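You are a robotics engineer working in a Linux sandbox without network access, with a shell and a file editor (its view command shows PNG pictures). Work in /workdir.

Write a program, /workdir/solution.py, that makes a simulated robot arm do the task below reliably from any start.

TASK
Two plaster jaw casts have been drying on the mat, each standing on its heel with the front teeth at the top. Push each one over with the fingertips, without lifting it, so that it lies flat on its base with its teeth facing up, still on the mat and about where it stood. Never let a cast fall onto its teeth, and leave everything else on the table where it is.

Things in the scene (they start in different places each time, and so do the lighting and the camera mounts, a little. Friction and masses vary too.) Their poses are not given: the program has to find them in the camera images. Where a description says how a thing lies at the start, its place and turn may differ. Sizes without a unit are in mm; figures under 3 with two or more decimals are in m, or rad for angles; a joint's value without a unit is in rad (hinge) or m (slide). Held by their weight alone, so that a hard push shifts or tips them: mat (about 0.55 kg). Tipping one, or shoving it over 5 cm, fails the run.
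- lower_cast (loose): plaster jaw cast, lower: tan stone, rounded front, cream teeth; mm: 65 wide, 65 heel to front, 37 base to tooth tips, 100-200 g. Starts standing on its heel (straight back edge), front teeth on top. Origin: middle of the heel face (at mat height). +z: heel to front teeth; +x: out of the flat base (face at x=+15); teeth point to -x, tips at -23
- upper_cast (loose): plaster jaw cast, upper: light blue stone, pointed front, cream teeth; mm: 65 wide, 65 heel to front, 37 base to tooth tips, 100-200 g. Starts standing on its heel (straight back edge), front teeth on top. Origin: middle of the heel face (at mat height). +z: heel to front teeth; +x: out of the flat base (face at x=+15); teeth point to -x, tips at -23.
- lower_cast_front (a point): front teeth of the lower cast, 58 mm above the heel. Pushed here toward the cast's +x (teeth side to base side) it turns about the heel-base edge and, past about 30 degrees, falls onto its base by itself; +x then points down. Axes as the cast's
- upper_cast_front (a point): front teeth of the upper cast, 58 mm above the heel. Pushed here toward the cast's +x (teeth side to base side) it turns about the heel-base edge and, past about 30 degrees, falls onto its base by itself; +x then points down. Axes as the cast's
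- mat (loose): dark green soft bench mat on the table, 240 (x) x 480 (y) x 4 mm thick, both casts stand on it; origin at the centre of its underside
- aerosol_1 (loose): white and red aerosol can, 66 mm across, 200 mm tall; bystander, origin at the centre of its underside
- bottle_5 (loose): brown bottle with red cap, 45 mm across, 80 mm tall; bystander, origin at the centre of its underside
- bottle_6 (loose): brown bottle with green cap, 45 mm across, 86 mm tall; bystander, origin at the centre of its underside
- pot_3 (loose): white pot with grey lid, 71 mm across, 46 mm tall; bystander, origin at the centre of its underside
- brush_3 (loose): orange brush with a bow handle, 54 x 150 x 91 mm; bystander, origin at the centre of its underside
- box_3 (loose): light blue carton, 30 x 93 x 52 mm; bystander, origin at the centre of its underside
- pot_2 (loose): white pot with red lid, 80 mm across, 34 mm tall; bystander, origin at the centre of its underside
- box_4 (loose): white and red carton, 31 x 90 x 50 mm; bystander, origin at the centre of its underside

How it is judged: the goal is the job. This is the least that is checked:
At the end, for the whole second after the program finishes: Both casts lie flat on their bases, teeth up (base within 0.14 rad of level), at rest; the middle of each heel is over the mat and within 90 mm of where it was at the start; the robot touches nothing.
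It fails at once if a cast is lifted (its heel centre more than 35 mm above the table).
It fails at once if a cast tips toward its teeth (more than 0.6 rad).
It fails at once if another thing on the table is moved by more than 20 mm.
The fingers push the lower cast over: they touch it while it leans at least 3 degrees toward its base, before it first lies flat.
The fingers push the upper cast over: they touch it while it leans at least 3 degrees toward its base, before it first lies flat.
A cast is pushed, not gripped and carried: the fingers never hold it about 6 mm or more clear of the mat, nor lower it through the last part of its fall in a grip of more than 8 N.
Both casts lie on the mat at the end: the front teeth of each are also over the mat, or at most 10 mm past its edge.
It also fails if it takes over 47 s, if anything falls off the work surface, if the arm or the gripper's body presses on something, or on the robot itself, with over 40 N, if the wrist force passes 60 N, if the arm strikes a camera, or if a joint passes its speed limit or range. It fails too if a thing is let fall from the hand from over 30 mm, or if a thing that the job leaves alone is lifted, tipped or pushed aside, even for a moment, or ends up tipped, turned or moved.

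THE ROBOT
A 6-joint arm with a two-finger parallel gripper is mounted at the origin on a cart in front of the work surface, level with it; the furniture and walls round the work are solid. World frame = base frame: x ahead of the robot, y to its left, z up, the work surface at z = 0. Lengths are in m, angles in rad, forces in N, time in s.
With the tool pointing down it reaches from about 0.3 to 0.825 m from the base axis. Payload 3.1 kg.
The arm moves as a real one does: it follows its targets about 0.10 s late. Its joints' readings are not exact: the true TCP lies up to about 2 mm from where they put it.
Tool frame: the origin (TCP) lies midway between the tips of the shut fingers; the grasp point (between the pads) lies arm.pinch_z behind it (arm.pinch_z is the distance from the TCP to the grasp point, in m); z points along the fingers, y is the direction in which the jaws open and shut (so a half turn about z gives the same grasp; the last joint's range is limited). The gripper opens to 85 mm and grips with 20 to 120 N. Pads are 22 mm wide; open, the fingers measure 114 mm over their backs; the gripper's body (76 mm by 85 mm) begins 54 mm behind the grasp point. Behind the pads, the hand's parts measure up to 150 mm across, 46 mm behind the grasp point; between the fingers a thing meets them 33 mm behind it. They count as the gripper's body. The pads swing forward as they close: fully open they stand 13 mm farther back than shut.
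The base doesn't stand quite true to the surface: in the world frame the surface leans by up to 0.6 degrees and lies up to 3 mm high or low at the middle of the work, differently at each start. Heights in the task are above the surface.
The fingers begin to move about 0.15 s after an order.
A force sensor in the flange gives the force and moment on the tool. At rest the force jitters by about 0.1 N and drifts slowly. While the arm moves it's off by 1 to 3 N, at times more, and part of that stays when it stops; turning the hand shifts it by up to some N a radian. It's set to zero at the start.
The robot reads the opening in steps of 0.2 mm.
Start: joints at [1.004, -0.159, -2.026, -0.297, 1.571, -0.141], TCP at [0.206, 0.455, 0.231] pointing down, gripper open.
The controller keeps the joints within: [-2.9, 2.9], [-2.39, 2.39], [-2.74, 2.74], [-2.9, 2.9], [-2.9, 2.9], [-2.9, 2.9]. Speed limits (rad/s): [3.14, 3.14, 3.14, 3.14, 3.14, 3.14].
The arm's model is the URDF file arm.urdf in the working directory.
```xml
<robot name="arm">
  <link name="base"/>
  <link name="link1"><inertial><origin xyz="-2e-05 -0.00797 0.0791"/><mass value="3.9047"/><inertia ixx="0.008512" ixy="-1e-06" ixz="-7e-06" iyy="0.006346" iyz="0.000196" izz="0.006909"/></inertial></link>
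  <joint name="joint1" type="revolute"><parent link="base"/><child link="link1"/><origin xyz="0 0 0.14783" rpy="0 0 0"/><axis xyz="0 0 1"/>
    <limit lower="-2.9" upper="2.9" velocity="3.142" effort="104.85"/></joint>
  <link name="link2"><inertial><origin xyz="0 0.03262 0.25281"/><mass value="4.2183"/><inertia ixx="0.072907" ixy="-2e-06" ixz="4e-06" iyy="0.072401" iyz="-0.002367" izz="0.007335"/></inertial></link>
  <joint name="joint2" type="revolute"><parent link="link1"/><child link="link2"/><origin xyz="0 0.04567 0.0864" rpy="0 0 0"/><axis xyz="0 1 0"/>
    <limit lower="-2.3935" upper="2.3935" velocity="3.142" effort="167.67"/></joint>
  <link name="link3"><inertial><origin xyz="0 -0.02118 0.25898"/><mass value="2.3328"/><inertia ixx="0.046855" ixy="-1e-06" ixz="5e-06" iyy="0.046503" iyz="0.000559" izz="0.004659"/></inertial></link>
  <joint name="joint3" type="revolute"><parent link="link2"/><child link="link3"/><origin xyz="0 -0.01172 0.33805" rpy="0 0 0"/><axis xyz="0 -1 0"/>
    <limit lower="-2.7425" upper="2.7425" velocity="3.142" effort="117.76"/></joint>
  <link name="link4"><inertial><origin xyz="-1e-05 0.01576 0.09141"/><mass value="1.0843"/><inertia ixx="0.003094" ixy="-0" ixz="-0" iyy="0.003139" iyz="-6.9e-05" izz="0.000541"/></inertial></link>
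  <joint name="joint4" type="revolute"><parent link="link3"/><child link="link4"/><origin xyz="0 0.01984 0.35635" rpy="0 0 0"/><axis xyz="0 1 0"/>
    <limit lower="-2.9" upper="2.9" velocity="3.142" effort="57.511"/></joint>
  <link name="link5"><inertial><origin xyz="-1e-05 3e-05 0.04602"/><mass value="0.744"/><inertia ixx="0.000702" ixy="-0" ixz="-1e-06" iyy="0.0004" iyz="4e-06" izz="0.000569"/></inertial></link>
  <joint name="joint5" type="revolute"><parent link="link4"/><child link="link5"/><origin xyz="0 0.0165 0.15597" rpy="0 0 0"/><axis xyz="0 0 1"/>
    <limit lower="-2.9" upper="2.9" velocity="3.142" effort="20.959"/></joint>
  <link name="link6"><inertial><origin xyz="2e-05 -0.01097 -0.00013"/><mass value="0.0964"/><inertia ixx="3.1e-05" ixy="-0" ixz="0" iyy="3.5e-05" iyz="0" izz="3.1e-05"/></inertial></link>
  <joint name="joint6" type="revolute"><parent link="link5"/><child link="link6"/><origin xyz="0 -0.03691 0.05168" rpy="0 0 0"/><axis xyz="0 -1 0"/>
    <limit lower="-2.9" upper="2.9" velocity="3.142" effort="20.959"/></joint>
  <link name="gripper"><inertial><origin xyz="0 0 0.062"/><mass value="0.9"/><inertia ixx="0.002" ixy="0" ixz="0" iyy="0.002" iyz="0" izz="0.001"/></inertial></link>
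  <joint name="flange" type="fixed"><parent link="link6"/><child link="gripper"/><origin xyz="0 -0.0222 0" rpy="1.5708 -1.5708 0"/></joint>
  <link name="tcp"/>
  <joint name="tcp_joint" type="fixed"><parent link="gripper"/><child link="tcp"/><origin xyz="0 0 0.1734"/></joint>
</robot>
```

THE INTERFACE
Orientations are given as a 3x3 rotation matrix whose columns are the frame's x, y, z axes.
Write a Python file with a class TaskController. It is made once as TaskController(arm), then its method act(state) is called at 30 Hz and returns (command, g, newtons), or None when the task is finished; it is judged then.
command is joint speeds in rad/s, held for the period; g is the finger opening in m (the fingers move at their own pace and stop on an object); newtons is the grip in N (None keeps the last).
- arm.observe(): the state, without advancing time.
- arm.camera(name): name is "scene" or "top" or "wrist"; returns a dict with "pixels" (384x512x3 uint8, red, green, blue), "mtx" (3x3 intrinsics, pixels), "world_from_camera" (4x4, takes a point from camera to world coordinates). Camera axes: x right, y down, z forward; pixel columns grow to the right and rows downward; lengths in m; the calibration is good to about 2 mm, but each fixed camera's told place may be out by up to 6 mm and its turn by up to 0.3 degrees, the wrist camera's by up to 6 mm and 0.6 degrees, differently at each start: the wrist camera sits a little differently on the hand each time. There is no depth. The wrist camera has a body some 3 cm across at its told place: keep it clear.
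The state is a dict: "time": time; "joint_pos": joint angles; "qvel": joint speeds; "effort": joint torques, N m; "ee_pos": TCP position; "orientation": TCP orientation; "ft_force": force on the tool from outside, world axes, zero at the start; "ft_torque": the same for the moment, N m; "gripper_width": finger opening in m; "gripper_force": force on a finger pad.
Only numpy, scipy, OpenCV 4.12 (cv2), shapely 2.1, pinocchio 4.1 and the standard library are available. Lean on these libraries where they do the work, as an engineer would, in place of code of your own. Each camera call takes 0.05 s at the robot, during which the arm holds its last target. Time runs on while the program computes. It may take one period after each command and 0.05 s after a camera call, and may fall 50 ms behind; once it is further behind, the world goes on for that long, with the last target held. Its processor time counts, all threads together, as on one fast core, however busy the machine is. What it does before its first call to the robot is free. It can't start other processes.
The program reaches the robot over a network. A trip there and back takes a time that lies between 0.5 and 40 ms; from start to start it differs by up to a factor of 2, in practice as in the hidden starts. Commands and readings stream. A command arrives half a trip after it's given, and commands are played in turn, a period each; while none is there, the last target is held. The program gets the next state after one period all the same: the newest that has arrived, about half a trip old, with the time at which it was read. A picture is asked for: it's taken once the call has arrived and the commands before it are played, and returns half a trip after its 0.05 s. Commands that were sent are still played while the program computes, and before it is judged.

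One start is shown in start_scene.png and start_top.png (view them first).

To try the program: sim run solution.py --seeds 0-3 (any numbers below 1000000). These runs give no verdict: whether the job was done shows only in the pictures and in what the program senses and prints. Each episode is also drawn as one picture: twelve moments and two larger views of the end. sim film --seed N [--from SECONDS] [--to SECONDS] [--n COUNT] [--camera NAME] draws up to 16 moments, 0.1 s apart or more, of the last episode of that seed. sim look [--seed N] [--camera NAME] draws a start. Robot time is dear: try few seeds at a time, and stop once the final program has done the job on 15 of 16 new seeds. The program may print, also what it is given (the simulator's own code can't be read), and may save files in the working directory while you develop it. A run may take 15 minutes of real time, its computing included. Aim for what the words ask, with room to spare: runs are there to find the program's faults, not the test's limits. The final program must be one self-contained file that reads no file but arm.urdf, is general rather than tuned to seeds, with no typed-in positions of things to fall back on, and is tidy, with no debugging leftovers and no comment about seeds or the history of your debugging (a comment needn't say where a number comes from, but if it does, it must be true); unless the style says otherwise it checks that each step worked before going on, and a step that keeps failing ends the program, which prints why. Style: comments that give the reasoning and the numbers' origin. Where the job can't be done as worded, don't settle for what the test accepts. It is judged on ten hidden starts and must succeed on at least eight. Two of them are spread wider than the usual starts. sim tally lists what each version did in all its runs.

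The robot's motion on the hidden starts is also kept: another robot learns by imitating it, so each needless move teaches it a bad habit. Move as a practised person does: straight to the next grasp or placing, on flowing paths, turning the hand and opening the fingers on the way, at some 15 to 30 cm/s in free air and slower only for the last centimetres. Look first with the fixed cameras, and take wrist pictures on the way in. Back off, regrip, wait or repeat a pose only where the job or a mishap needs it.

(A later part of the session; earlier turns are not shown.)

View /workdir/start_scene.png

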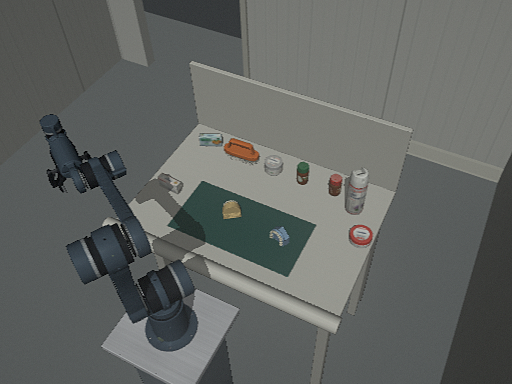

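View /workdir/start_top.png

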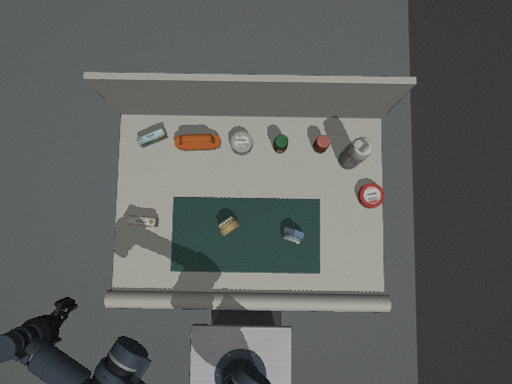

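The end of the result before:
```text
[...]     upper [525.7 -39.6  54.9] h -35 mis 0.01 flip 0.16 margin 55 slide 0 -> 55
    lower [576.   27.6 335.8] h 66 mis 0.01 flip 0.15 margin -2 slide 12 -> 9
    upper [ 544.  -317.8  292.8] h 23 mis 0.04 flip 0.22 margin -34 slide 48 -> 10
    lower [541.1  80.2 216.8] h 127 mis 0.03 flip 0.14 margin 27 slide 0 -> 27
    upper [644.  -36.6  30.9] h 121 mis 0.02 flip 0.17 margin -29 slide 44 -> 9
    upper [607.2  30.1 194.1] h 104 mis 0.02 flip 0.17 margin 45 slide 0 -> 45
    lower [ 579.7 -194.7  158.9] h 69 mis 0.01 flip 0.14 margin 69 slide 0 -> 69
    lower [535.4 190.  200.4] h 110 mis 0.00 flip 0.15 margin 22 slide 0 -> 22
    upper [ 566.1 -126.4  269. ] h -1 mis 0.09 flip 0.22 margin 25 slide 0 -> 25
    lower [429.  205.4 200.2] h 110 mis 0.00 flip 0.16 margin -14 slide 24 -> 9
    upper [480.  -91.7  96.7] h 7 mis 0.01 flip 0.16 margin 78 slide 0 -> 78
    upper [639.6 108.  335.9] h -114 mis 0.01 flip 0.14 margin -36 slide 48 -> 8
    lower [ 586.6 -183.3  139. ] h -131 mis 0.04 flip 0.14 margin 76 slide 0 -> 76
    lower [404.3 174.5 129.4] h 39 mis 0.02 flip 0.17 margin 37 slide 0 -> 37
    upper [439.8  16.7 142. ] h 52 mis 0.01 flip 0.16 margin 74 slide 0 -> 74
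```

```bash
cd /workdir; cat solution.py; awk 'length>100{print FILENAME": "FNR": "length}' solution.py
```

```text
"""Push two standing jaw casts over onto their bases.

The top camera finds the mat and the casts; a wrist picture on the way in makes a
cast's pose exact. The half-open hand comes down astride the cast and never closes
on it. The pad behind the teeth pushes it over along the arc that the teeth follow.
A cast that would land over the mat's edge is first slid back with the other pad.
A wrist picture on the way out shows whether it lies flat.

A cast's pose is (x, y, yaw) of its heel while it stands; yaw is the way it falls.
A hand pose is (x, y, height of the fingertips, heading of the tool's x axis).
"""
from collections import deque
from itertools import permutations, product

import cv2
import numpy as np
import pinocchio as pin
import shapely
from scipy.optimize import least_squares
from shapely import affinity
from shapely.geometry import LineString, box

cv2.setNumThreads(1)

# ---- Given in the task ------------------------------------------------------------
RATE = 30.0
START_JOINTS = np.array([1.004, -0.159, -2.026, -0.297, 1.571, -0.141])
MAT_SIZE, MAT_TOP = (0.24, 0.48), 0.004
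BASE_X, TIPS_X = 0.015, -0.023   # base face and tooth tips in the cast's frame
CAST_LENGTH = 0.065
PAD_WIDTH = 0.022
OPEN_SETBACK = 0.013             # fully open pads stand this far behind the TCP

# ---- The hand astride a cast --------------------------------------------------------
# 12 mm of play on each side of the cast on the way down, and the front finger stays
# outside the 72 mm radius that the falling cast sweeps.
OPENING = 0.062
# For sliding: 5 mm more than the cast, so that it is not gripped, yet the rear pad
# stops it within about 8 degrees if it rocks toward its teeth.
SLIDE_OPENING = 0.042
# The pads swing on an arc: this much of OPEN_SETBACK is left at the two openings.
SETBACK, SLIDE_SETBACK = 0.0055, 0.0017
FINGER = 0.0145                  # thickness of a finger: (114 - 85) / 2
MIDDLE_X = (BASE_X + TIPS_X) / 2  # the gap's middle when the cast is centred in it
TOUCH_X = TIPS_X + OPENING / 2   # the gap's middle when the rear pad meets the teeth
CAMERA_OFFSET = 0.072            # from the tool's axis, as the wrist camera's pose tells
CAMERA_ROOM = 0.035              # half of its 3 cm body, and 20 mm to spare

# ---- Heights above the table of the fingertips, as they stand at OPENING ---------------
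LOOK_Z = 0.105                   # here the wrist camera is above the 200 mm can
CLEAR_Z = MAT_TOP + CAST_LENGTH + 0.012
# As low as the hand allows, so that the cast slides and does not tip: its top stays
# 11 mm short of the links, which begin 52 mm above the tips.
SLIDE_Z = MAT_TOP + 0.024 + (SETBACK - SLIDE_SETBACK)
# 14 mm below the front teeth, so that the pad's flat meets them and never its edge.
PUSH_Z = MAT_TOP + 0.044
# (advance, rise) of the pad from first touch. Turning about the heel-base edge, the
# teeth rise 6, 9.5 and 11 mm by 10, 20 and 30 degrees. The pad rises a little more,
# so that its friction helps the turn and cannot jam the cast against the mat.
# 43 mm is 37 degrees, well past the balance; more would only bring the hand nearer to
# what stands beyond the mat.
PUSH_ARC = [(-0.004, -0.001), (0.011, 0.0065), (0.022, 0.011), (0.034, 0.014),
            (0.043, 0.017)]

# ---- Speeds, m/s and rad/s ------------------------------------------------------------
FREE_SPEED, NEAR_SPEED, ASTRIDE_SPEED, TOUCH_SPEED = 0.28, 0.14, 0.10, 0.06
TURN_SPEED = 1.5

MAT_MARGIN = 0.008               # a slid cast is to land this far inside the mat's edge
BUMP_FORCE = 9.0                 # N: a cast weighs 2 at most, the sensor errs by 3 or so
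ATTEMPTS = 3

# Colours as seen by the cameras, relative to the white table top.
STONE = {"lower": (0.90, 0.78, 0.55), "upper": (0.55, 0.68, 0.82)}
TEETH = (0.87, 0.85, 0.78)
MAT_BRIGHTNESS = 0.55
MAX_MISFIT = 0.25                # share of a cast's picture that its model may get wrong


class Failure(Exception):
    """A step cannot be done; the program ends and prints the reason."""


class Bump(Exception):
    """The hand met more resistance than a free cast can give."""


# ======================================================================================
# Geometry
# ======================================================================================
def unit(angle):
    return np.array([np.cos(angle), np.sin(angle)])


def ahead(pose, distance):
    """The pose moved along the direction in which the cast falls."""
    return pose + np.r_[distance * unit(pose[2]), 0.0]


def transform(matrix, points):
    return np.atleast_2d(points) @ matrix[:3, :3].T + matrix[:3, 3]


def project(camera, points):
    rays = transform(np.linalg.inv(camera["world_from_camera"]), points) @ camera["mtx"].T
    return rays[:, :2] / rays[:, 2:]


def back_project(camera, pixels, height):
    """World (x, y) of the pixels on a level plane."""
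    pose, pixels = camera["world_from_camera"], np.atleast_2d(pixels)
    rays = np.c_[pixels, np.ones(len(pixels))] @ (pose[:3, :3] @ np.linalg.inv(camera["mtx"])).T
    return pose[:2, 3] + rays[:, :2] * (height - pose[2, 3]) / rays[:, 2:]


def fill_hull(image, pixels, colour):
    hull = cv2.convexHull(np.round(pixels * 16).astype(np.int32))
    cv2.fillConvexPoly(image, hull, colour, shift=4)


def world_from_cast(pose, lying):
    cos, sin = unit(pose[2])
    frame = np.array([[cos, -sin, 0, pose[0]], [sin, cos, 0, pose[1]],
                      [0, 0, 1, MAT_TOP], [0, 0, 0, 1]])
    # A quarter turn about the heel-base edge, which does not slip on the soft mat.
    fall = np.array([[0, 0, 1, BASE_X], [0, 1, 0, 0], [-1, 0, 0, BASE_X], [0, 0, 0, 1]])
    return frame @ fall if lying else frame


class Cast:
    """A cast's pose and a model of it in convex parts: base slab, gum and teeth.

    The sizes that the task does not give were measured in wrist pictures.
    """
    GUM_X, TEETH_X = -0.005, -0.0135       # where the gum and the teeth begin
    HALF_WIDTH, SHOULDER = 0.032, 0.034    # the sides are straight up to the shoulder
    ARCH_RADIUS = 0.0235

    def __init__(self, name):
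        self.name, self.pose, self.lying = name, None, False
        angles = np.linspace(0, np.pi, 11 if name == "lower" else 3)  # round or pointed
        outline = [(self.HALF_WIDTH, 0), (-self.HALF_WIDTH, 0)] + [
            (self.HALF_WIDTH * np.cos(a),
             self.SHOULDER + (CAST_LENGTH - self.SHOULDER) * np.sin(a)) for a in angles]
        self.stone = [self._prism(outline, BASE_X, self.GUM_X)]
        self.stone += self._arch(0.0045, 0.0, self.GUM_X, self.TEETH_X)
        self.teeth = self._arch(0.003, 0.006, self.TEETH_X, TIPS_X + 0.001)

    @staticmethod
    def _prism(outline, x0, x1):
        return np.array([(x, y, z) for x in (x0, x1) for y, z in outline])

    def _arch(self, half, foot, x0, x1):
        radii = (self.ARCH_RADIUS - half, self.ARCH_RADIUS + half)
        ribs = [[(r * np.cos(a), self.SHOULDER + r * np.sin(a)) for r in radii]
                for a in np.linspace(0, np.pi, 7)]
        ribs = [[(y, foot) for y, _ in ribs[0]], *ribs, [(y, foot) for y, _ in ribs[-1]]]
        return [self._prism(a + b, x0, x1) for a, b in zip(ribs, ribs[1:])]

    def footprint(self, pose, lying):
        points = transform(world_from_cast(pose, lying), np.vstack(self.stone + self.teeth))
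        return shapely.multipoints(points[:, :2]).convex_hull


# ======================================================================================
# Vision
# ======================================================================================
def light_colour(pixels):
    """The light's tint, from the white table: the brightest tenth of the top picture."""
    grey = pixels.sum(axis=2)
    white = np.median(pixels[grey >= np.percentile(grey, 90)], axis=0)
    return (white / white.mean()).astype(np.float32)


def mat_masks(pixels, white):
    """The mat's green pixels, and their convex hull filled in."""
    r, g, b = cv2.split(cv2.medianBlur(pixels, 3) / white)
    # Ratios, so that shadows do not matter; the last one rules out a green bottle cap.
    green = (g > 1.15 * r) & (2 * g - r - b > 0.06 * (r + g + b)) & (g > 20) & (g < 1.4 * b)
    green = cv2.morphologyEx(green.astype(np.uint8), cv2.MORPH_OPEN, np.ones((3, 3)))
    count, labels, stats, _ = cv2.connectedComponentsWithStats(green)
    if count < 2:
        raise Failure("the mat is not in the picture")
    green = (labels == 1 + np.argmax(stats[1:, cv2.CC_STAT_AREA])).astype(np.uint8)
    hull = cv2.convexHull(cv2.findNonZero(green))
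    return green, cv2.fillConvexPoly(np.zeros_like(green), hull, 1)


def unmix(pixels, mat_colour, name):
    """Each pixel's shares of mat, stone and teeth, whatever its shading."""
    colours = np.array([mat_colour / mat_colour.mean() * MAT_BRIGHTNESS, STONE[name], TEETH])
    shares = np.clip(pixels @ np.linalg.inv(colours), 0, None)
    # A yellow highlight on tan stone would pass for part mat, but it is not green.
    r, g = pixels[..., 0], pixels[..., 1]
    shares[..., 0] *= np.clip(0.5 + (g - r) / (g + r + 1) / 0.04, 0, 1)
    return (shares / (shares.sum(axis=2, keepdims=True) + 1e-6)).astype(np.float32)


class View:
    """The patch of a picture round one cast, to which the cast's model is fitted.

    Picture and model are compared in two layers: 'stone' and 'not mat'. The second
    tells nothing off the mat, where the teeth look like the table.
    """
    SIZE, PIXEL, FINE = 80, 0.002, 3   # patch in pixels, m a pixel, oversampling
    BLUR = 1.2

    def __init__(self, camera, cast, centre, white, hidden=None):
        self.cast, self.eye = cast, camera["world_from_camera"][:3, 3]
        centre = np.r_[centre, CAST_LENGTH / 2]
        zoom = np.linalg.norm(self.eye - centre) / camera["mtx"][0, 0] / self.PIXEL
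        crop = np.diag([zoom, zoom, 1.0])
        crop[:2, 2] = self.SIZE / 2 - zoom * project(camera, centre)[0]
        refine = np.diag([self.FINE, self.FINE, 1.0])
        refine[:2, 2] = (self.FINE - 1) / 2
        self.projection = (refine @ crop @ camera["mtx"]
                           @ np.linalg.inv(camera["world_from_camera"])[:3])

        def patch(image):
            return cv2.warpAffine(image, crop[:2], (self.SIZE, self.SIZE))

        def inside(mask, border):
            return cv2.erode(patch(mask), np.ones((3, 3)), iterations=border) > 0

        green, hull = mat_masks(camera["pixels"], white)
        pixels = patch(cv2.GaussianBlur(camera["pixels"], (0, 0), 0.4 / zoom))
        mat = inside(green, 1)
        if not mat.any():
            raise Failure(f"there is no mat round the {cast.name} cast")
        shares = unmix(pixels / white, np.median(pixels[mat], axis=0) / white, cast.name)
        layers = np.dstack([shares[..., 1], 1 - shares[..., 0]])
        # Shares under 0.2 are noise or a highlight, not a real mixture.
        self.seen = cv2.GaussianBlur(np.clip((layers - 0.2) / 0.6, 0, 1), (0, 0), self.BLUR)
        free = camera["pixels"].max(axis=2) > 35   # only the hand is darker than this
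        valid = inside((free if hidden is None else free & (hidden == 0)).astype(np.uint8), 2)
        coloured = pixels.max(axis=2) < 225   # overexposed stone turns white
        self.weight = np.dstack([valid & coloured, valid & inside(hull, 2)]).astype(np.float32)

    def render(self, pose, lying):
        frame = world_from_cast(pose, lying)
        projection = self.projection @ frame
        layers = [(self.cast.stone, (255, 255)), (self.cast.teeth, (0, 255))]
        # A plane parts teeth from stone: draw the side away from the camera first.
        if (self.eye - frame[:3, 3]) @ frame[:3, 0] > Cast.TEETH_X:
            layers.reverse()
        image = np.zeros((self.SIZE * self.FINE,) * 2 + (2,), np.uint8)
        for parts, colour in layers:
            for part in parts:
                rays = transform(projection, part)
                fill_hull(image, rays[:, :2] / rays[:, 2:], colour)
        image = cv2.resize(image, (self.SIZE,) * 2, interpolation=cv2.INTER_AREA)
        return cv2.GaussianBlur(image.astype(np.float32) / 255, (0, 0), self.BLUR)

    def fit(self, pose, lying=False):
        """(misfit, pose) of the best match near a guess; misfit 0 is perfect."""
        scale = np.array([0.001, 0.001, 0.04])   # each moves the outline by about 1 mm

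        def residual(step):
            return ((self.render(pose + step * scale, lying) - self.seen) * self.weight).ravel()

        def jacobian(step):   # wide differences, because the drawing has whole pixels
            return np.array([residual(step + d) - residual(step - d) for d in np.eye(3)]).T / 2

        # Gauss-Newton, capped so that a fit on the move does not hold up the arm.
        step = np.zeros(3)
        for _ in range(10):
            slope = jacobian(step)
            change = np.linalg.solve(slope.T @ slope + 0.01 * np.eye(3), -slope.T @ residual(step))
            step += change
            if np.abs(change).max() < 0.25:
                break
        pose = pose + step * scale
        model = self.render(pose, lying)
        # Judge it within 12 mm of the model only: the other cast may be in the patch.
        near = cv2.dilate(model[..., 1], np.ones((13, 13))) > 0.5
        error = np.sum(((model - self.seen) * self.weight)[near] ** 2)
        area = np.sum((model * self.weight) ** 2)
        # A model that has drifted out of sight explains nothing.
        return (error / area if area > 100 else np.inf), pose


def survey(camera, casts, white):
    """Set the casts' poses from the top picture and return the mat's outline."""
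    _, hull = mat_masks(camera["pixels"], white)
    rim = back_project(camera, cv2.convexHull(cv2.findNonZero(hull))[:, 0], MAT_TOP)
    centre, size, degrees = cv2.minAreaRect(rim.astype(np.float32))
    if not np.allclose(sorted(size), MAT_SIZE, atol=0.03):
        raise Failure("the green patch in the top picture is not the size of the mat")
    half = np.array(MAT_SIZE if size[0] < size[1] else MAT_SIZE[::-1]) / 2
    mat = affinity.translate(affinity.rotate(box(*-half, *half), degrees), *centre)

    r, g, b = cv2.split(cv2.blur(camera["pixels"] / white, (5, 5)))
    # Only tan stone is much redder than blue, and only blue stone bluer than green.
    tint = {"lower": (r - b) / (r + b + 1), "upper": (b - g) / (b + g + 1)}
    for cast in casts:
        row, column = np.unravel_index(np.argmax(np.where(hull, tint[cast.name], -1)), hull.shape)
        spot = back_project(camera, (column, row), CAST_LENGTH / 2)[0]
        view = View(camera, cast, spot, white)
        fits = [view.fit(np.r_[spot, yaw]) for yaw in np.arange(8) * np.pi / 4]
        misfit, cast.pose = view.fit(min(fits, key=lambda fit: fit[0])[1])
        if misfit > MAX_MISFIT:
            raise Failure(f"no standing {cast.name} cast found on the mat")
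    return mat


def clutter(camera, mat):
    """Points round the mat where the top picture shows an edge, so no bare table."""
    grey = cv2.cvtColor(camera["pixels"], cv2.COLOR_RGB2GRAY)
< truncated lines 309-364 >
...self.hidden)


# ======================================================================================
# Motion
# ======================================================================================
class Hand:
    """Leads the downward-pointing hand along a path; its moves yield joint speeds.

    A goal point runs along the path at the speed asked for, and the hand is sent to a
    weighted mean of its last 0.4 s. That rounds the corners and ramps the speed, so
    one move flows into the next.
    """
    WINDOW = np.hanning(14)[1:-1] / np.hanning(14).sum()

    def __init__(self, state):
        self.model = pin.buildModelFromUrdf("arm.urdf")
        self.data, self.tcp = self.model.createData(), self.model.getFrameId("tcp")
        # Speeds add to the controller's target, which is the stated start. The arm
        # sags some mrad from it, and counting from the readings would keep that error.
        near = np.allclose(state["joint_pos"], START_JOINTS, atol=0.02)
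        self.joints = (START_JOINTS if near else state["joint_pos"]).copy()
        pin.framesForwardKinematics(self.model, self.data, self.joints)
        frame = self.data.oMf[self.tcp]
        heading = np.arctan2(frame.rotation[1, 0], frame.rotation[0, 0])
        self._restart(frame.translation, heading)

    def _restart(self, tcp, heading):
        self.goal = np.r_[tcp + [0, 0, SETBACK], heading]
        self.trail = deque([self.goal] * len(self.WINDOW), maxlen=len(self.WINDOW))

    def _step(self, goal):
        self.goal = goal
        self.trail.append(goal)
        x, y, z, heading = self.WINDOW @ np.array(self.trail)
        cos, sin = unit(heading)
        rotation = np.array([[cos, sin, 0], [sin, -cos, 0], [0, 0, -1]])
        joints = self.joints.copy()
        for _ in range(3):   # Newton steps from the last solution
            jacobian = pin.computeFrameJacobian(self.model, self.data, joints, self.tcp,
                                                pin.LOCAL_WORLD_ALIGNED)
            frame = pin.updateFramePlacement(self.model, self.data, self.tcp)
            joints += np.linalg.solve(jacobian, np.r_[[x, y, z - SETBACK] - frame.translation,
                                                      pin.log3(rotation @ frame.rotation.T)])
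        speeds = (joints - self.joints) * RATE
        if (np.any(np.abs(joints) > self.model.upperPositionLimit - 0.02)
                or np.any(np.abs(speeds) > 0.9 * self.model.velocityLimit)):
            raise Failure("the path leads out of the arm's reach")
        self.joints = joints
        return speeds

    def follow(self, poses, speed):
        """Go through the poses at a steady speed, slower if the turn needs it."""
        path = np.vstack([self.goal, poses])
        legs = np.diff(path, axis=0)
        times = np.r_[0, np.cumsum(np.maximum(np.linalg.norm(legs[:, :3], axis=1) / speed,
                                              np.abs(legs[:, 3]) / TURN_SPEED))]
        for time in np.linspace(0, times[-1], max(round(times[-1] * RATE), 1) + 1)[1:]:
            yield self._step(np.array([np.interp(time, times, axis) for axis in path.T]))

    def rise(self, height):
        yield from self.follow(np.r_[self.goal[:2], height, self.goal[3]], NEAR_SPEED)

    def swing(self, pose):
        """Arch over to a pose and arrive from above, turning on the way."""
        u = np.linspace(0, 1, 41)[1:, None]
        start, end = self.goal[:3], pose[:3]
        top = end + [0, 0, 0.06]
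        # A hand that is still low leaves upward, a high one straight for the goal.
        away = np.r_[start[:2], top[2]] if start[2] < top[2] else (2 * start + top) / 3
        points = ((1 - u) ** 3 * start + 3 * u * (1 - u) ** 2 * away
                  + 3 * u ** 2 * (1 - u) * top + u ** 3 * end)
        travelled = np.cumsum(np.linalg.norm(np.diff(np.vstack([start, points]), axis=0), axis=1))
        # The turn is over before the end, where a picture is taken.
        headings = np.interp(travelled / travelled[-1], [0, 0.85], [self.goal[3], pose[3]])
        path = np.c_[points, headings]
        # The arm holds still for that picture, which would jolt it at full speed.
        near = travelled > travelled[-1] - 0.045
        yield from self.follow(path[~near], FREE_SPEED)
        yield from self.follow(path[near], NEAR_SPEED)

    def settle(self, periods=len(WINDOW)):
        """Let the hand catch up with the goal point."""
        for _ in range(periods):
            yield self._step(self.goal)

    def halt(self, state):
        """Drop the rest of the path and stay where the hand is."""
        self._restart(state["ee_pos"], self.goal[3])


# ======================================================================================
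# Planning
# ======================================================================================
def margin(mat, footprint):
    """How far a convex footprint lies inside the mat's edge; negative if it overhangs."""
    corners = shapely.points(footprint.exterior.coords)
    sign = np.where(shapely.contains(mat, corners), 1, -1)
    return np.min(sign * shapely.distance(mat.exterior, corners))


def slide_needed(mat, cast, neighbour):
    """How far to slide a cast back for it to land on the mat and clear of a neighbour."""
    def room(slide):
        pose = ahead(cast.pose, -slide)
        landing = cast.footprint(pose, True)
        # The fingers' track, from the rear one's back after a slide to the front one's
        # at the end of the push.
        ends = (BASE_X - SLIDE_OPENING / 2 - OPENING / 2 - FINGER,
                TOUCH_X + PUSH_ARC[-1][0] + OPENING / 2 + FINGER)
        fingers = LineString([ahead(pose, x)[:2] for x in ends]).buffer(PAD_WIDTH / 2, cap_style="flat")
        swept = landing | fingers
        # Touching the neighbour is worse than any overhang.
        apart = -1.0 if swept.intersects(neighbour) else swept.distance(neighbour)
        return min(margin(mat, landing), apart, MAT_MARGIN)

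    if room(0.0) >= 0:
        return 0.0
    # Sliding is charged for: along an edge it gains next to nothing. The longest slide
    # leaves the heel within 50 mm of where it stood.
    return max([0.0, *np.arange(0.008, 0.066, 0.004)], key=lambda slide: room(slide) - 0.15 * slide)


def headings_for(pose, others):
    """(heading, penalty) for each way in which the hand can stand astride a cast."""
    bearing = np.arctan2(pose[1], pose[0])   # joint 6 is near zero at this heading
    options = []
    for heading in pose[2] + np.pi / 2 + np.pi * np.arange(-4, 4):
        if abs(heading - bearing) < 2.55:    # its range of 2.9, less the arm's offsets
            # The can is tall enough to meet the wrist camera, and anything may be the can.
            track = LineString([ahead(pose, x)[:2] + CAMERA_OFFSET * unit(heading)
                                for x in (MIDDLE_X, TOUCH_X + PUSH_ARC[-1][0])])
            room = CAMERA_ROOM if others.is_empty else track.distance(others)
            options.append((heading, 200 * max(CAMERA_ROOM - room, 0)))
    return options


def plan(mat, others, casts, hand):
    """[(cast, heading)] in the order that is safest and then quickest, costed in s."""
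    plans = []
    for first, second in permutations(casts):
        slide = slide_needed(mat, first, second.footprint(second.pose, False))
        first_down = first.footprint(ahead(first.pose, -slide), True)
        slide = slide_needed(mat, second, first_down)
        second_down = second.footprint(ahead(second.pose, -slide), True)
        overhang = sum(max(-margin(mat, down), 0) for down in (first_down, second_down))
        for choice in product(headings_for(first.pose, others), headings_for(second.pose, others)):
            cost, at = 500 * overhang, hand
            for cast, (heading, penalty) in zip((first, second), choice):
                cost += (np.linalg.norm(cast.pose[:2] - at[:2]) / FREE_SPEED
                         + abs(heading - at[3]) / TURN_SPEED + penalty)
                at = np.r_[cast.pose[:2], 0, heading]
            plans.append((cost, [(first, choice[0][0]), (second, choice[1][0])]))
    return min(plans, key=lambda entry: entry[0])[1]


# ======================================================================================
# The job
# ======================================================================================
class TaskController:
    def __init__(self, arm):
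        self.arm = arm
        self.casts = [Cast("lower"), Cast("upper")]
        self.state = self.hand = self.wrist = self.mat = self.white = None
        self.opening, self.aligned = OPENING, False
        self.forces = deque(maxlen=3)
        self.steps = self._job()

    @property
    def force(self):
        """The wrist force without the one-period spike of a jolt."""
        return np.median(self.forces, axis=0)

    def act(self, state):
        self.state = state
        self.forces.append(state["ft_force"])
        try:
            return next(self.steps), self.opening, None
        except StopIteration:
            return None

    def _job(self):
        self.hand = Hand(self.state)
        try:
            self.wrist = WristCamera(self.arm, self.state)
            top = self.arm.camera("top")
            self.white = light_colour(top["pixels"])
            self.mat = survey(top, self.casts, self.white)
            for cast, heading in plan(self.mat, clutter(top, self.mat), self.casts, self.hand.goal):
                yield from self._lay_down(cast, heading)
            yield from self.hand.settle()
            print("Both casts lie on their bases.")
        except Failure as failure:
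            print(f"Stopped: {failure}.")

    def _astride(self, cast, x, z, heading=None):
        """Hand pose with the middle of the gap at the cast's x, the pads square to it."""
        heading = self.hand.goal[3] if heading is None else heading
        # A half turn of the hand gives the same stance: take the nearer one.
        heading += (cast.pose[2] - heading) % np.pi - np.pi / 2
        return np.r_[ahead(cast.pose, x)[:2], z, heading]

    def _lay_down(self, cast, heading):
        yield from self.hand.swing(self._astride(cast, MIDDLE_X, LOOK_Z, heading))
        yield from self._locate(cast)
        for _ in range(ATTEMPTS):
            try:
                yield from self._guarded(self._push_over(cast))
            except Bump:
                print(f"The hand met resistance at the {cast.name} cast; backing off.")
                self.hand.halt(self.state)
                self.opening = OPENING
                yield from self.hand.rise(LOOK_Z)
            yield from self._check(cast)
            if cast.lying:
                return
            print(f"The {cast.name} cast still stands.")
        raise Failure(f"the {cast.name} cast did not go over in {ATTEMPTS} tries")

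    def _guarded(self, move):
        """Run a move, watching the force from its start, since the sensor drifts."""
        rest = self.force
        for speeds in move:
            yield speeds
            if np.linalg.norm(self.force - rest) > BUMP_FORCE:
                raise Bump

    def _push_over(self, cast):
        hand = self.hand
        neighbour, = (c.footprint(c.pose, c.lying) for c in self.casts if c is not cast)
        slide = slide_needed(self.mat, cast, neighbour)
        yield from hand.follow(self._astride(cast, MIDDLE_X, CLEAR_Z), NEAR_SPEED)
        if slide:
            yield from self._slide_back(cast, slide)
        else:
            yield from hand.follow(self._astride(cast, MIDDLE_X, PUSH_Z - 0.002), ASTRIDE_SPEED)
        arc = [self._astride(cast, TOUCH_X + x, PUSH_Z + z) for x, z in PUSH_ARC]
        yield from hand.follow(arc, TOUCH_SPEED)
        # The cast falls away by itself while the hand rises.
        yield from hand.rise(LOOK_Z + 0.01)

    def _slide_back(self, cast, slide):
        """Push the standing cast back with the front pad, low on its base face."""
        # The cast rocks a few degrees while it slides and gives back 3 mm when let go.
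        hand, touch = self.hand, BASE_X - SLIDE_OPENING / 2 - 0.003
        for _ in range(ATTEMPTS):
            wanted = ahead(cast.pose, -slide)
            yield from hand.follow(self._astride(cast, MIDDLE_X, SLIDE_Z), ASTRIDE_SPEED)
            self.opening = SLIDE_OPENING
            yield from hand.settle(3)   # the fingers start late
            yield from hand.follow(self._astride(cast, touch - slide, SLIDE_Z), TOUCH_SPEED)
            yield from hand.settle(6)   # or the rounding would cut the stroke short
            self.opening = OPENING
            cast.pose = wanted
            yield from hand.follow(self._astride(cast, MIDDLE_X + 0.006, PUSH_Z - 0.002),
                                   0.7 * TOUCH_SPEED)
            yield from self._locate(cast)
            slide = (cast.pose - wanted)[:2] @ unit(cast.pose[2])
            if slide < MAT_MARGIN:
                return
        raise Failure(f"the {cast.name} cast does not slide back from the mat's edge")

    def _locate(self, cast):
        """Measure a standing cast's pose with the wrist camera."""
        for _ in range(ATTEMPTS):
            view = self.wrist.view(cast, cast.pose[:2], self.white)
            # Pushed from the wrong side it would fall on its teeth: try it turned round too.
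            turned = ahead(cast.pose, 2 * MIDDLE_X) + [0, 0, np.pi]
            misfit, pose = min(view.fit(cast.pose), view.fit(turned), key=lambda fit: fit[0])
            if misfit < MAX_MISFIT:
                break
            yield from self.hand.settle()
        else:
            raise Failure(f"the wrist camera does not find the {cast.name} cast standing")
        if not self.aligned:
            # The top camera's error is much the same for all that it saw.
            shift = pose[:2] - cast.pose[:2]
            self.mat = affinity.translate(self.mat, *shift)
            for each in self.casts:
                each.pose = each.pose + np.r_[shift, 0]
            self.aligned = True
        cast.pose = pose

    def _check(self, cast):
        """See with the wrist camera whether the cast lies on its base or still stands."""
        for look in range(ATTEMPTS):
            view = self.wrist.view(cast, ahead(cast.pose, 0.03)[:2], self.white)
            fits = [(*view.fit(cast.pose, lying), lying) for lying in (True, False)]
            misfit, pose, lying = min(fits, key=lambda fit: fit[0])
            # At the first look it may still be falling: 'standing' takes a second one.
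            if misfit < MAX_MISFIT and (lying or look > 0):
                break
            yield from self.hand.settle()
        else:
            raise Failure(f"the {cast.name} cast is seen neither standing nor on its base")
        cast.pose, cast.lying = pose, lying
        if lying:
            room = margin(self.mat, cast.footprint(pose, True))
            print(f"The {cast.name} cast lies flat, {room * 1000:.0f} mm inside the mat's edge.")
solution.py: 474: 104
```

```bash
cd /workdir; python3 - <<'E'
s=open('solution.py').read()
def rep(a,b):
    global s
    assert s.count(a)==1,a
    s=s.replace(a,b)
rep('''        yield from self._locate(cast)
        for _ in range(ATTEMPTS):
            try:''','''        # Pushed from the wrong side it would fall on its teeth: try it turned round too.
        turned = ahead(cast.pose, 2 * MIDDLE_X) + [0, 0, np.pi]
        yield from self._locate(cast, [cast.pose, turned])
        for _ in range(ATTEMPTS):
            try:''')
rep('''            yield from self._locate(cast)
''','''            yield from self._locate(cast, [wanted])
''')
rep('''    def _locate(self, cast):
        """Measure a standing cast's pose with the wrist camera."""''','''    def _locate(self, cast, guesses):
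        """Measure a standing cast's pose with the wrist camera, near one of the guesses."""''')
rep('''            # Pushed from the wrong side it would fall on its teeth: try it turned round too.
            turned = ahead(cast.pose, 2 * MIDDLE_X) + [0, 0, np.pi]
            misfit, pose = min(view.fit(cast.pose), view.fit(turned), key=lambda fit: fit[0])
''','''            misfit, pose = min(map(view.fit, guesses), key=lambda fit: fit[0])
''')
rep('''        fingers = LineString([ahead(pose, x)[:2] for x in ends]).buffer(PAD_WIDTH / 2, cap_style="flat")
        swept = landing | fingers
''','''        track = LineString([ahead(pose, x)[:2] for x in ends])
        swept = landing | track.buffer(PAD_WIDTH / 2, cap_style="flat")
''')
rep('''            yield from hand.follow(self._astride(cast, MIDDLE_X + 0.006, PUSH_Z - 0.002),
                                   0.7 * TOUCH_SPEED)
''','''            # Up to 6 mm short of the teeth, slowly enough for the fingers to have opened
            # and the cast to have come to rest by the time of the picture.
            yield from hand.follow(self._astride(cast, TOUCH_X - 0.006, PUSH_Z - 0.002),
                                   0.7 * TOUCH_SPEED)
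''')
rep("so that its friction helps the turn and cannot jam the cast against the mat.","so that its friction helps the turn instead of jamming the cast against the mat.")
rep("and never closes\non it.","and never grips\nit.")
open('solution.py','w').write(s)
E
sim run solution.py --seeds 100-107
```

```text
seed 100: ran (9.27 s, 0.29 s of it while the program computed)
  peaks (forces smoothed over 0.04 s; joint_speed as a share of its limit): {'wrist_N': 3.67, 'joint_speed': 0.37}
  printed:
    The lower cast lies flat, 64 mm inside the mat's edge.
    The upper cast lies flat, 9 mm inside the mat's edge.
    Both casts lie on their bases.
seed 101: ran (9.05 s, 0.28 s of it while the program computed)
  peaks (forces smoothed over 0.04 s; joint_speed as a share of its limit): {'wrist_N': 3.3, 'joint_speed': 0.21}
  printed:
    The upper cast lies flat, 24 mm inside the mat's edge.
    The lower cast lies flat, 28 mm inside the mat's edge.
    Both casts lie on their bases.
seed 102: ran (9.12 s, 0.27 s of it while the program computed)
  peaks (forces smoothed over 0.04 s; joint_speed as a share of its limit): {'wrist_N': 2.91, 'joint_speed': 0.48}
  printed:
    The upper cast lies flat, 17 mm inside the mat's edge.
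    The lower cast lies flat, 20 mm inside the mat's edge.
    Both casts lie on their bases.
seed 103: ran (10.5 s, 0.3 s of it while the program computed)
  peaks (forces smoothed over 0.04 s; joint_speed as a share of its limit): {'wrist_N': 3.34, 'joint_speed': 0.51}
  printed:
    The lower cast lies flat, 85 mm inside the mat's edge.
    The upper cast lies flat, 7 mm inside the mat's edge.
    Both casts lie on their bases.
seed 104: ran (8.83 s, 0.28 s of it while the program computed)
  peaks (forces smoothed over 0.04 s; joint_speed as a share of its limit): {'wrist_N': 2.94, 'joint_speed': 0.45}
  printed:
    The lower cast lies flat, 49 mm inside the mat's edge.
    The upper cast lies flat, 66 mm inside the mat's edge.
    Both casts lie on their bases.
seed 105: ran (9.46 s, 0.28 s of it while the program computed)
  peaks (forces smoothed over 0.04 s; joint_speed as a share of its limit): {'wrist_N': 2.88, 'joint_speed': 0.31}
  printed:
    The upper cast lies flat, 9 mm inside the mat's edge.
    The lower cast lies flat, 36 mm inside the mat's edge.
    Both casts lie on their bases.
seed 106: ran (9.1 s, 0.25 s of it while the program computed)
  peaks (forces smoothed over 0.04 s; joint_speed as a share of its limit): {'wrist_N': 2.74, 'joint_speed': 0.44}
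  printed:
    The lower cast lies flat, 35 mm inside the mat's edge.
    The upper cast lies flat, 15 mm inside the mat's edge.
    Both casts lie on their bases.
seed 107: ran (9.7 s, 0.28 s of it while the program computed)
  peaks (forces smoothed over 0.04 s; joint_speed as a share of its limit): {'wrist_N': 3.23, 'joint_speed': 0.55}
  printed:
    The lower cast lies flat, 19 mm inside the mat's edge.
    The upper cast lies flat, 11 mm inside the mat's edge.
    Both casts lie on their bases.
seed 100 drawn, picture: /workdir/pics/film_32_100.png
seed 101 drawn, picture: /workdir/pics/film_32_101.png
seed 102 drawn, picture: /workdir/pics/film_32_102.png
seed 103 drawn, picture: /workdir/pics/film_32_103.png
seed 104 drawn, picture: /workdir/pics/film_32_104.png
seed 105 drawn, picture: /workdir/pics/film_32_105.png
seed 106 drawn, picture: /workdir/pics/film_32_106.png
seed 107 drawn, picture: /workdir/pics/film_32_107.png
8 run
```

```bash
cd /workdir; sim run solution.py --seeds 108-115; for s in $(seq 100 115); do sim film --seed $s --n 2 --camera top; done; python3 -c "
import cv2,glob;print([cv2.imread(f).shape for f in glob.glob('pics/part_*_100.png')])"
```

```text
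seed 108: ran (8.73 s, 0.29 s of it while the program computed)
  peaks (forces smoothed over 0.04 s; joint_speed as a share of its limit): {'wrist_N': 3.28, 'joint_speed': 0.58}
  printed:
    The upper cast lies flat, 12 mm inside the mat's edge.
    The lower cast lies flat, 57 mm inside the mat's edge.
    Both casts lie on their bases.
seed 109: ran (8.47 s, 0.29 s of it while the program computed)
  peaks (forces smoothed over 0.04 s; joint_speed as a share of its limit): {'wrist_N': 3.32, 'joint_speed': 0.42}
  printed:
    The lower cast lies flat, 10 mm inside the mat's edge.
    The upper cast lies flat, 46 mm inside the mat's edge.
    Both casts lie on their bases.
seed 110: ran (9.67 s, 0.29 s of it while the program computed)
  peaks (forces smoothed over 0.04 s; joint_speed as a share of its limit): {'wrist_N': 2.51, 'joint_speed': 0.68}
  printed:
    The upper cast lies flat, 61 mm inside the mat's edge.
    The lower cast lies flat, 7 mm inside the mat's edge.
    Both casts lie on their bases.
seed 111: ran (10.99 s, 0.29 s of it while the program computed)
  peaks (forces smoothed over 0.04 s; joint_speed as a share of its limit): {'wrist_N': 3.07, 'joint_speed': 0.38}
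  printed:
    The lower cast lies flat, 70 mm inside the mat's edge.
    The upper cast lies flat, 10 mm inside the mat's edge.
    Both casts lie on their bases.
seed 112: ran (10.86 s, 0.29 s of it while the program computed)
  peaks (forces smoothed over 0.04 s; joint_speed as a share of its limit): {'wrist_N': 3.37, 'joint_speed': 0.33}
  printed:
    The lower cast lies flat, 11 mm inside the mat's edge.
    The upper cast lies flat, 58 mm inside the mat's edge.
    Both casts lie on their bases.
seed 113: ran (10.93 s, 0.29 s of it while the program computed)
  peaks (forces smoothed over 0.04 s; joint_speed as a share of its limit): {'wrist_N': 3.51, 'joint_speed': 0.36}
  printed:
    The upper cast lies flat, 59 mm inside the mat's edge.
    The lower cast lies flat, 9 mm inside the mat's edge.
    Both casts lie on their bases.
seed 114: ran (10.22 s, 0.3 s of it while the program computed)
  peaks (forces smoothed over 0.04 s; joint_speed as a share of its limit): {'wrist_N': 3.07, 'joint_speed': 0.2}
  printed:
    The lower cast lies flat, 9 mm inside the mat's edge.
    The upper cast lies flat, 68 mm inside the mat's edge.
    Both casts lie on their bases.
seed 115: ran (9.02 s, 0.28 s of it while the program computed)
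  peaks (forces smoothed over 0.04 s; joint_speed as a share of its limit): {'wrist_N': 3.32, 'joint_speed': 0.2}
  printed:
    The upper cast lies flat, 53 mm inside the mat's edge.
    The lower cast lies flat, 6 mm inside the mat's edge.
    Both casts lie on their bases.
seed 108 drawn, picture: /workdir/pics/film_40_108.png
seed 109 drawn, picture: /workdir/pics/film_40_109.png
seed 110 drawn, picture: /workdir/pics/film_40_110.png
seed 111 drawn, picture: /workdir/pics/film_40_111.png
seed 112 drawn, picture: /workdir/pics/film_40_112.png
seed 113 drawn, picture: /workdir/pics/film_40_113.png
seed 114 drawn, picture: /workdir/pics/film_40_114.png
seed 115 drawn, picture: /workdir/pics/film_40_115.png
8 run
picture: /workdir/pics/part_3_100.png
picture: /workdir/pics/part_4_101.png
picture: /workdir/pics/part_5_102.png
picture: /workdir/pics/part_6_103.png
picture: /workdir/pics/part_7_104.png
picture: /workdir/pics/part_8_105.png
picture: /workdir/pics/part_9_106.png
picture: /workdir/pics/part_10_107.png
picture: /workdir/pics/part_11_108.png
picture: /workdir/pics/part_12_109.png
picture: /workdir/pics/part_13_110.png
picture: /workdir/pics/part_14_111.png
picture: /workdir/pics/part_15_112.png
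picture: /workdir/pics/part_16_113.png
picture: /workdir/pics/part_17_114.png
picture: /workdir/pics/part_18_115.png
[(450, 1200, 3)]
```

```bash
cd /workdir; python3 - <<'E'
import cv2,glob,numpy as np
E=[];D=[]
for s in range(100,116):
    f=cv2.imread(glob.glob(f'pics/film_*_{s}.png')[0]);e=np.hstack([cv2.resize(f[675:,:600],(300,225),interpolation=cv2.INTER_AREA),f[790:1015,715:1065]]);cv2.putText(e,str(s),(5,215),0,.6,(0,0,255),2);E.append(e)
    p=cv2.imread(glob.glob(f'pics/part_*_{s}.png')[0]);a,b=p[110:350,110:490],p[110:350,710:1090]
    d=(a*.6).astype(np.uint8);d[np.abs(a.astype(int)-b).max(2)>25]=(255,0,255);cv2.putText(d,str(s),(5,20),0,.6,(0,255,255),2);D.append(d)
E+=[E[0]*0]*2
cv2.imwrite('m.png',np.vstack([np.hstack(E[i:i+3]) for i in range(0,18,3)]))
cv2.imwrite('z.png',np.vstack([np.hstack(D[i:i+4]) for i in range(0,16,4)]))
E
sim tally
```

View /workdir/m.png

View /workdir/z.png

```text
version 1, rec.py: 12 runs, on seeds 0-11; peak wrist force 1 N, highest fall 0 mm, largest shift of a thing to be left alone 0 mm
version 2, rec2.py: 1 runs, on seeds 4; peak wrist force 12 N, highest fall 0 mm, largest shift of a thing to be left alone 0 mm
version 3, dbg.py: 2 runs, on seeds 5,10; peak wrist force 4 N, highest fall 0 mm, largest shift of a thing to be left alone 0 mm
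version 4, dbg.py: 3 runs, on seeds 0,5,9; peak wrist force 3 N, highest fall 0 mm, largest shift of a thing to be left alone 0 mm
version 5, dbg.py: 6 runs, on seeds 6-8,11,20-21; peak wrist force 3 N, highest fall 0 mm, largest shift of a thing to be left alone 0 mm
version 6, solution.py as it stands: 16 runs, on seeds 100-115; peak wrist force 4 N, highest fall 0 mm, largest shift of a thing to be left alone 0 mm
```

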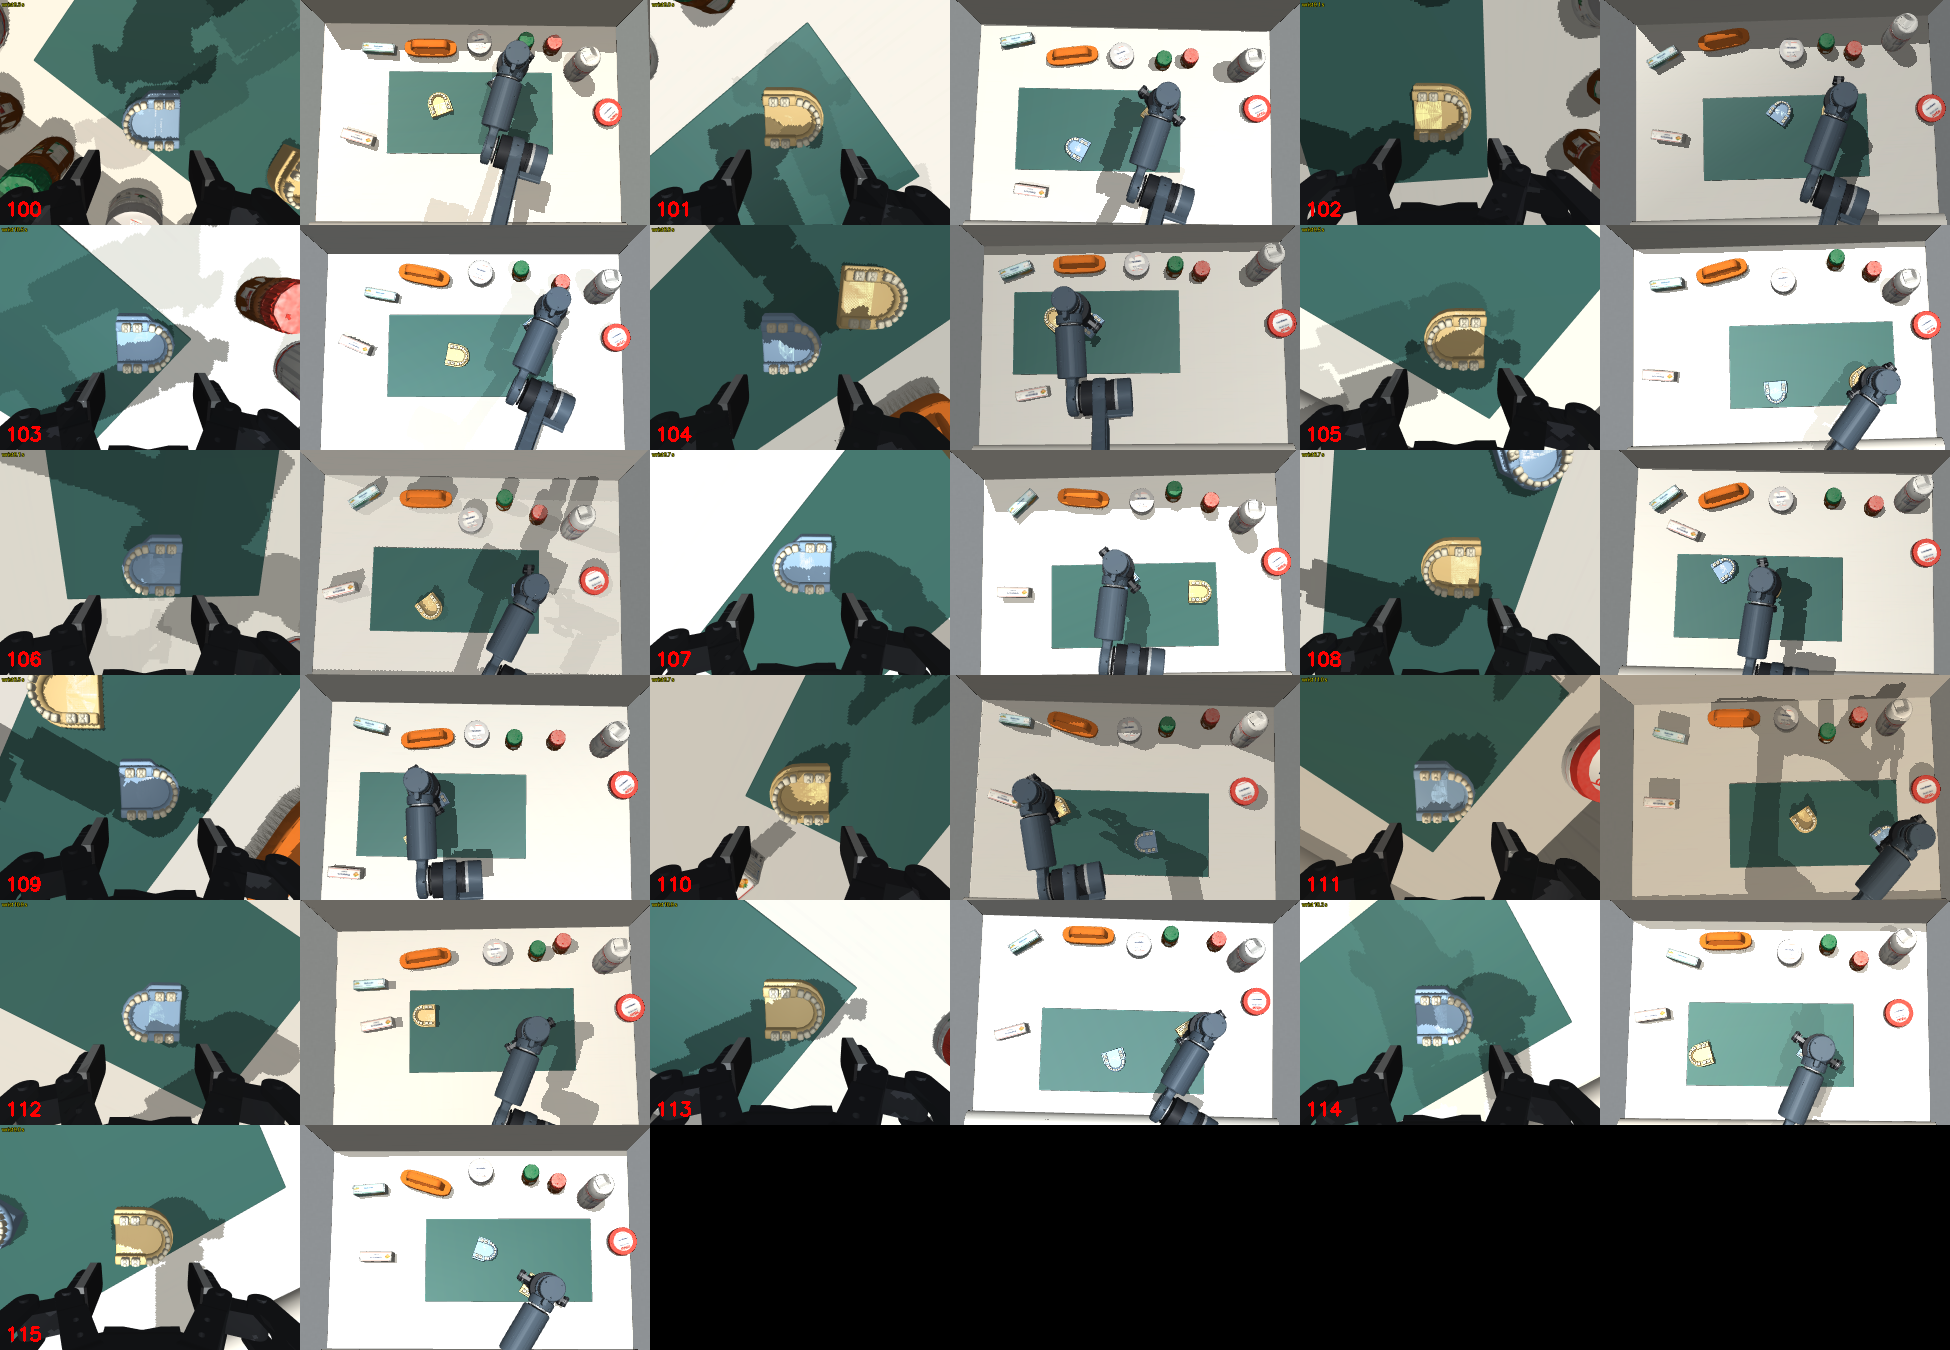

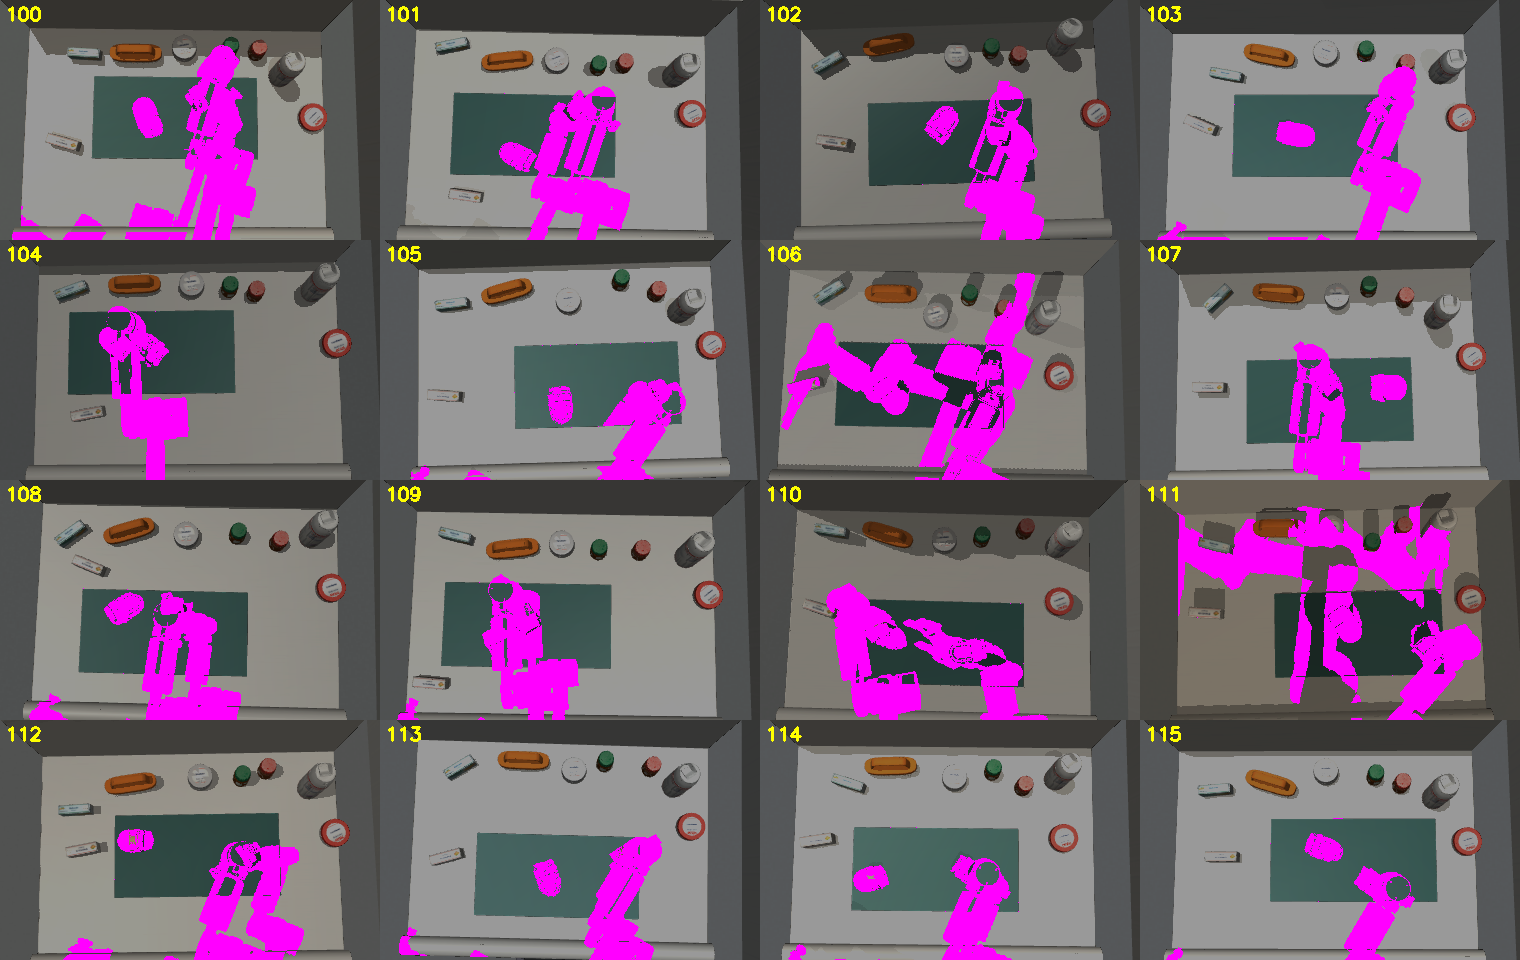

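```bash
cd /workdir; rm -rf data logs __pycache__ rec.py rec2.py v[1-7].py vis.py t[1-3].py lg.py dbg.py dbg_tail.py m.png z.png w0.png w1.png; ls; sim tally | tail -1
```

```text
arm.urdf
pics
solution.py
start_scene.png
start_top.png
version 6, solution.py as it stands: 16 runs, on seeds 100-115; peak wrist force 4 N, highest fall 0 mm, largest shift of a thing to be left alone 0 mm
```

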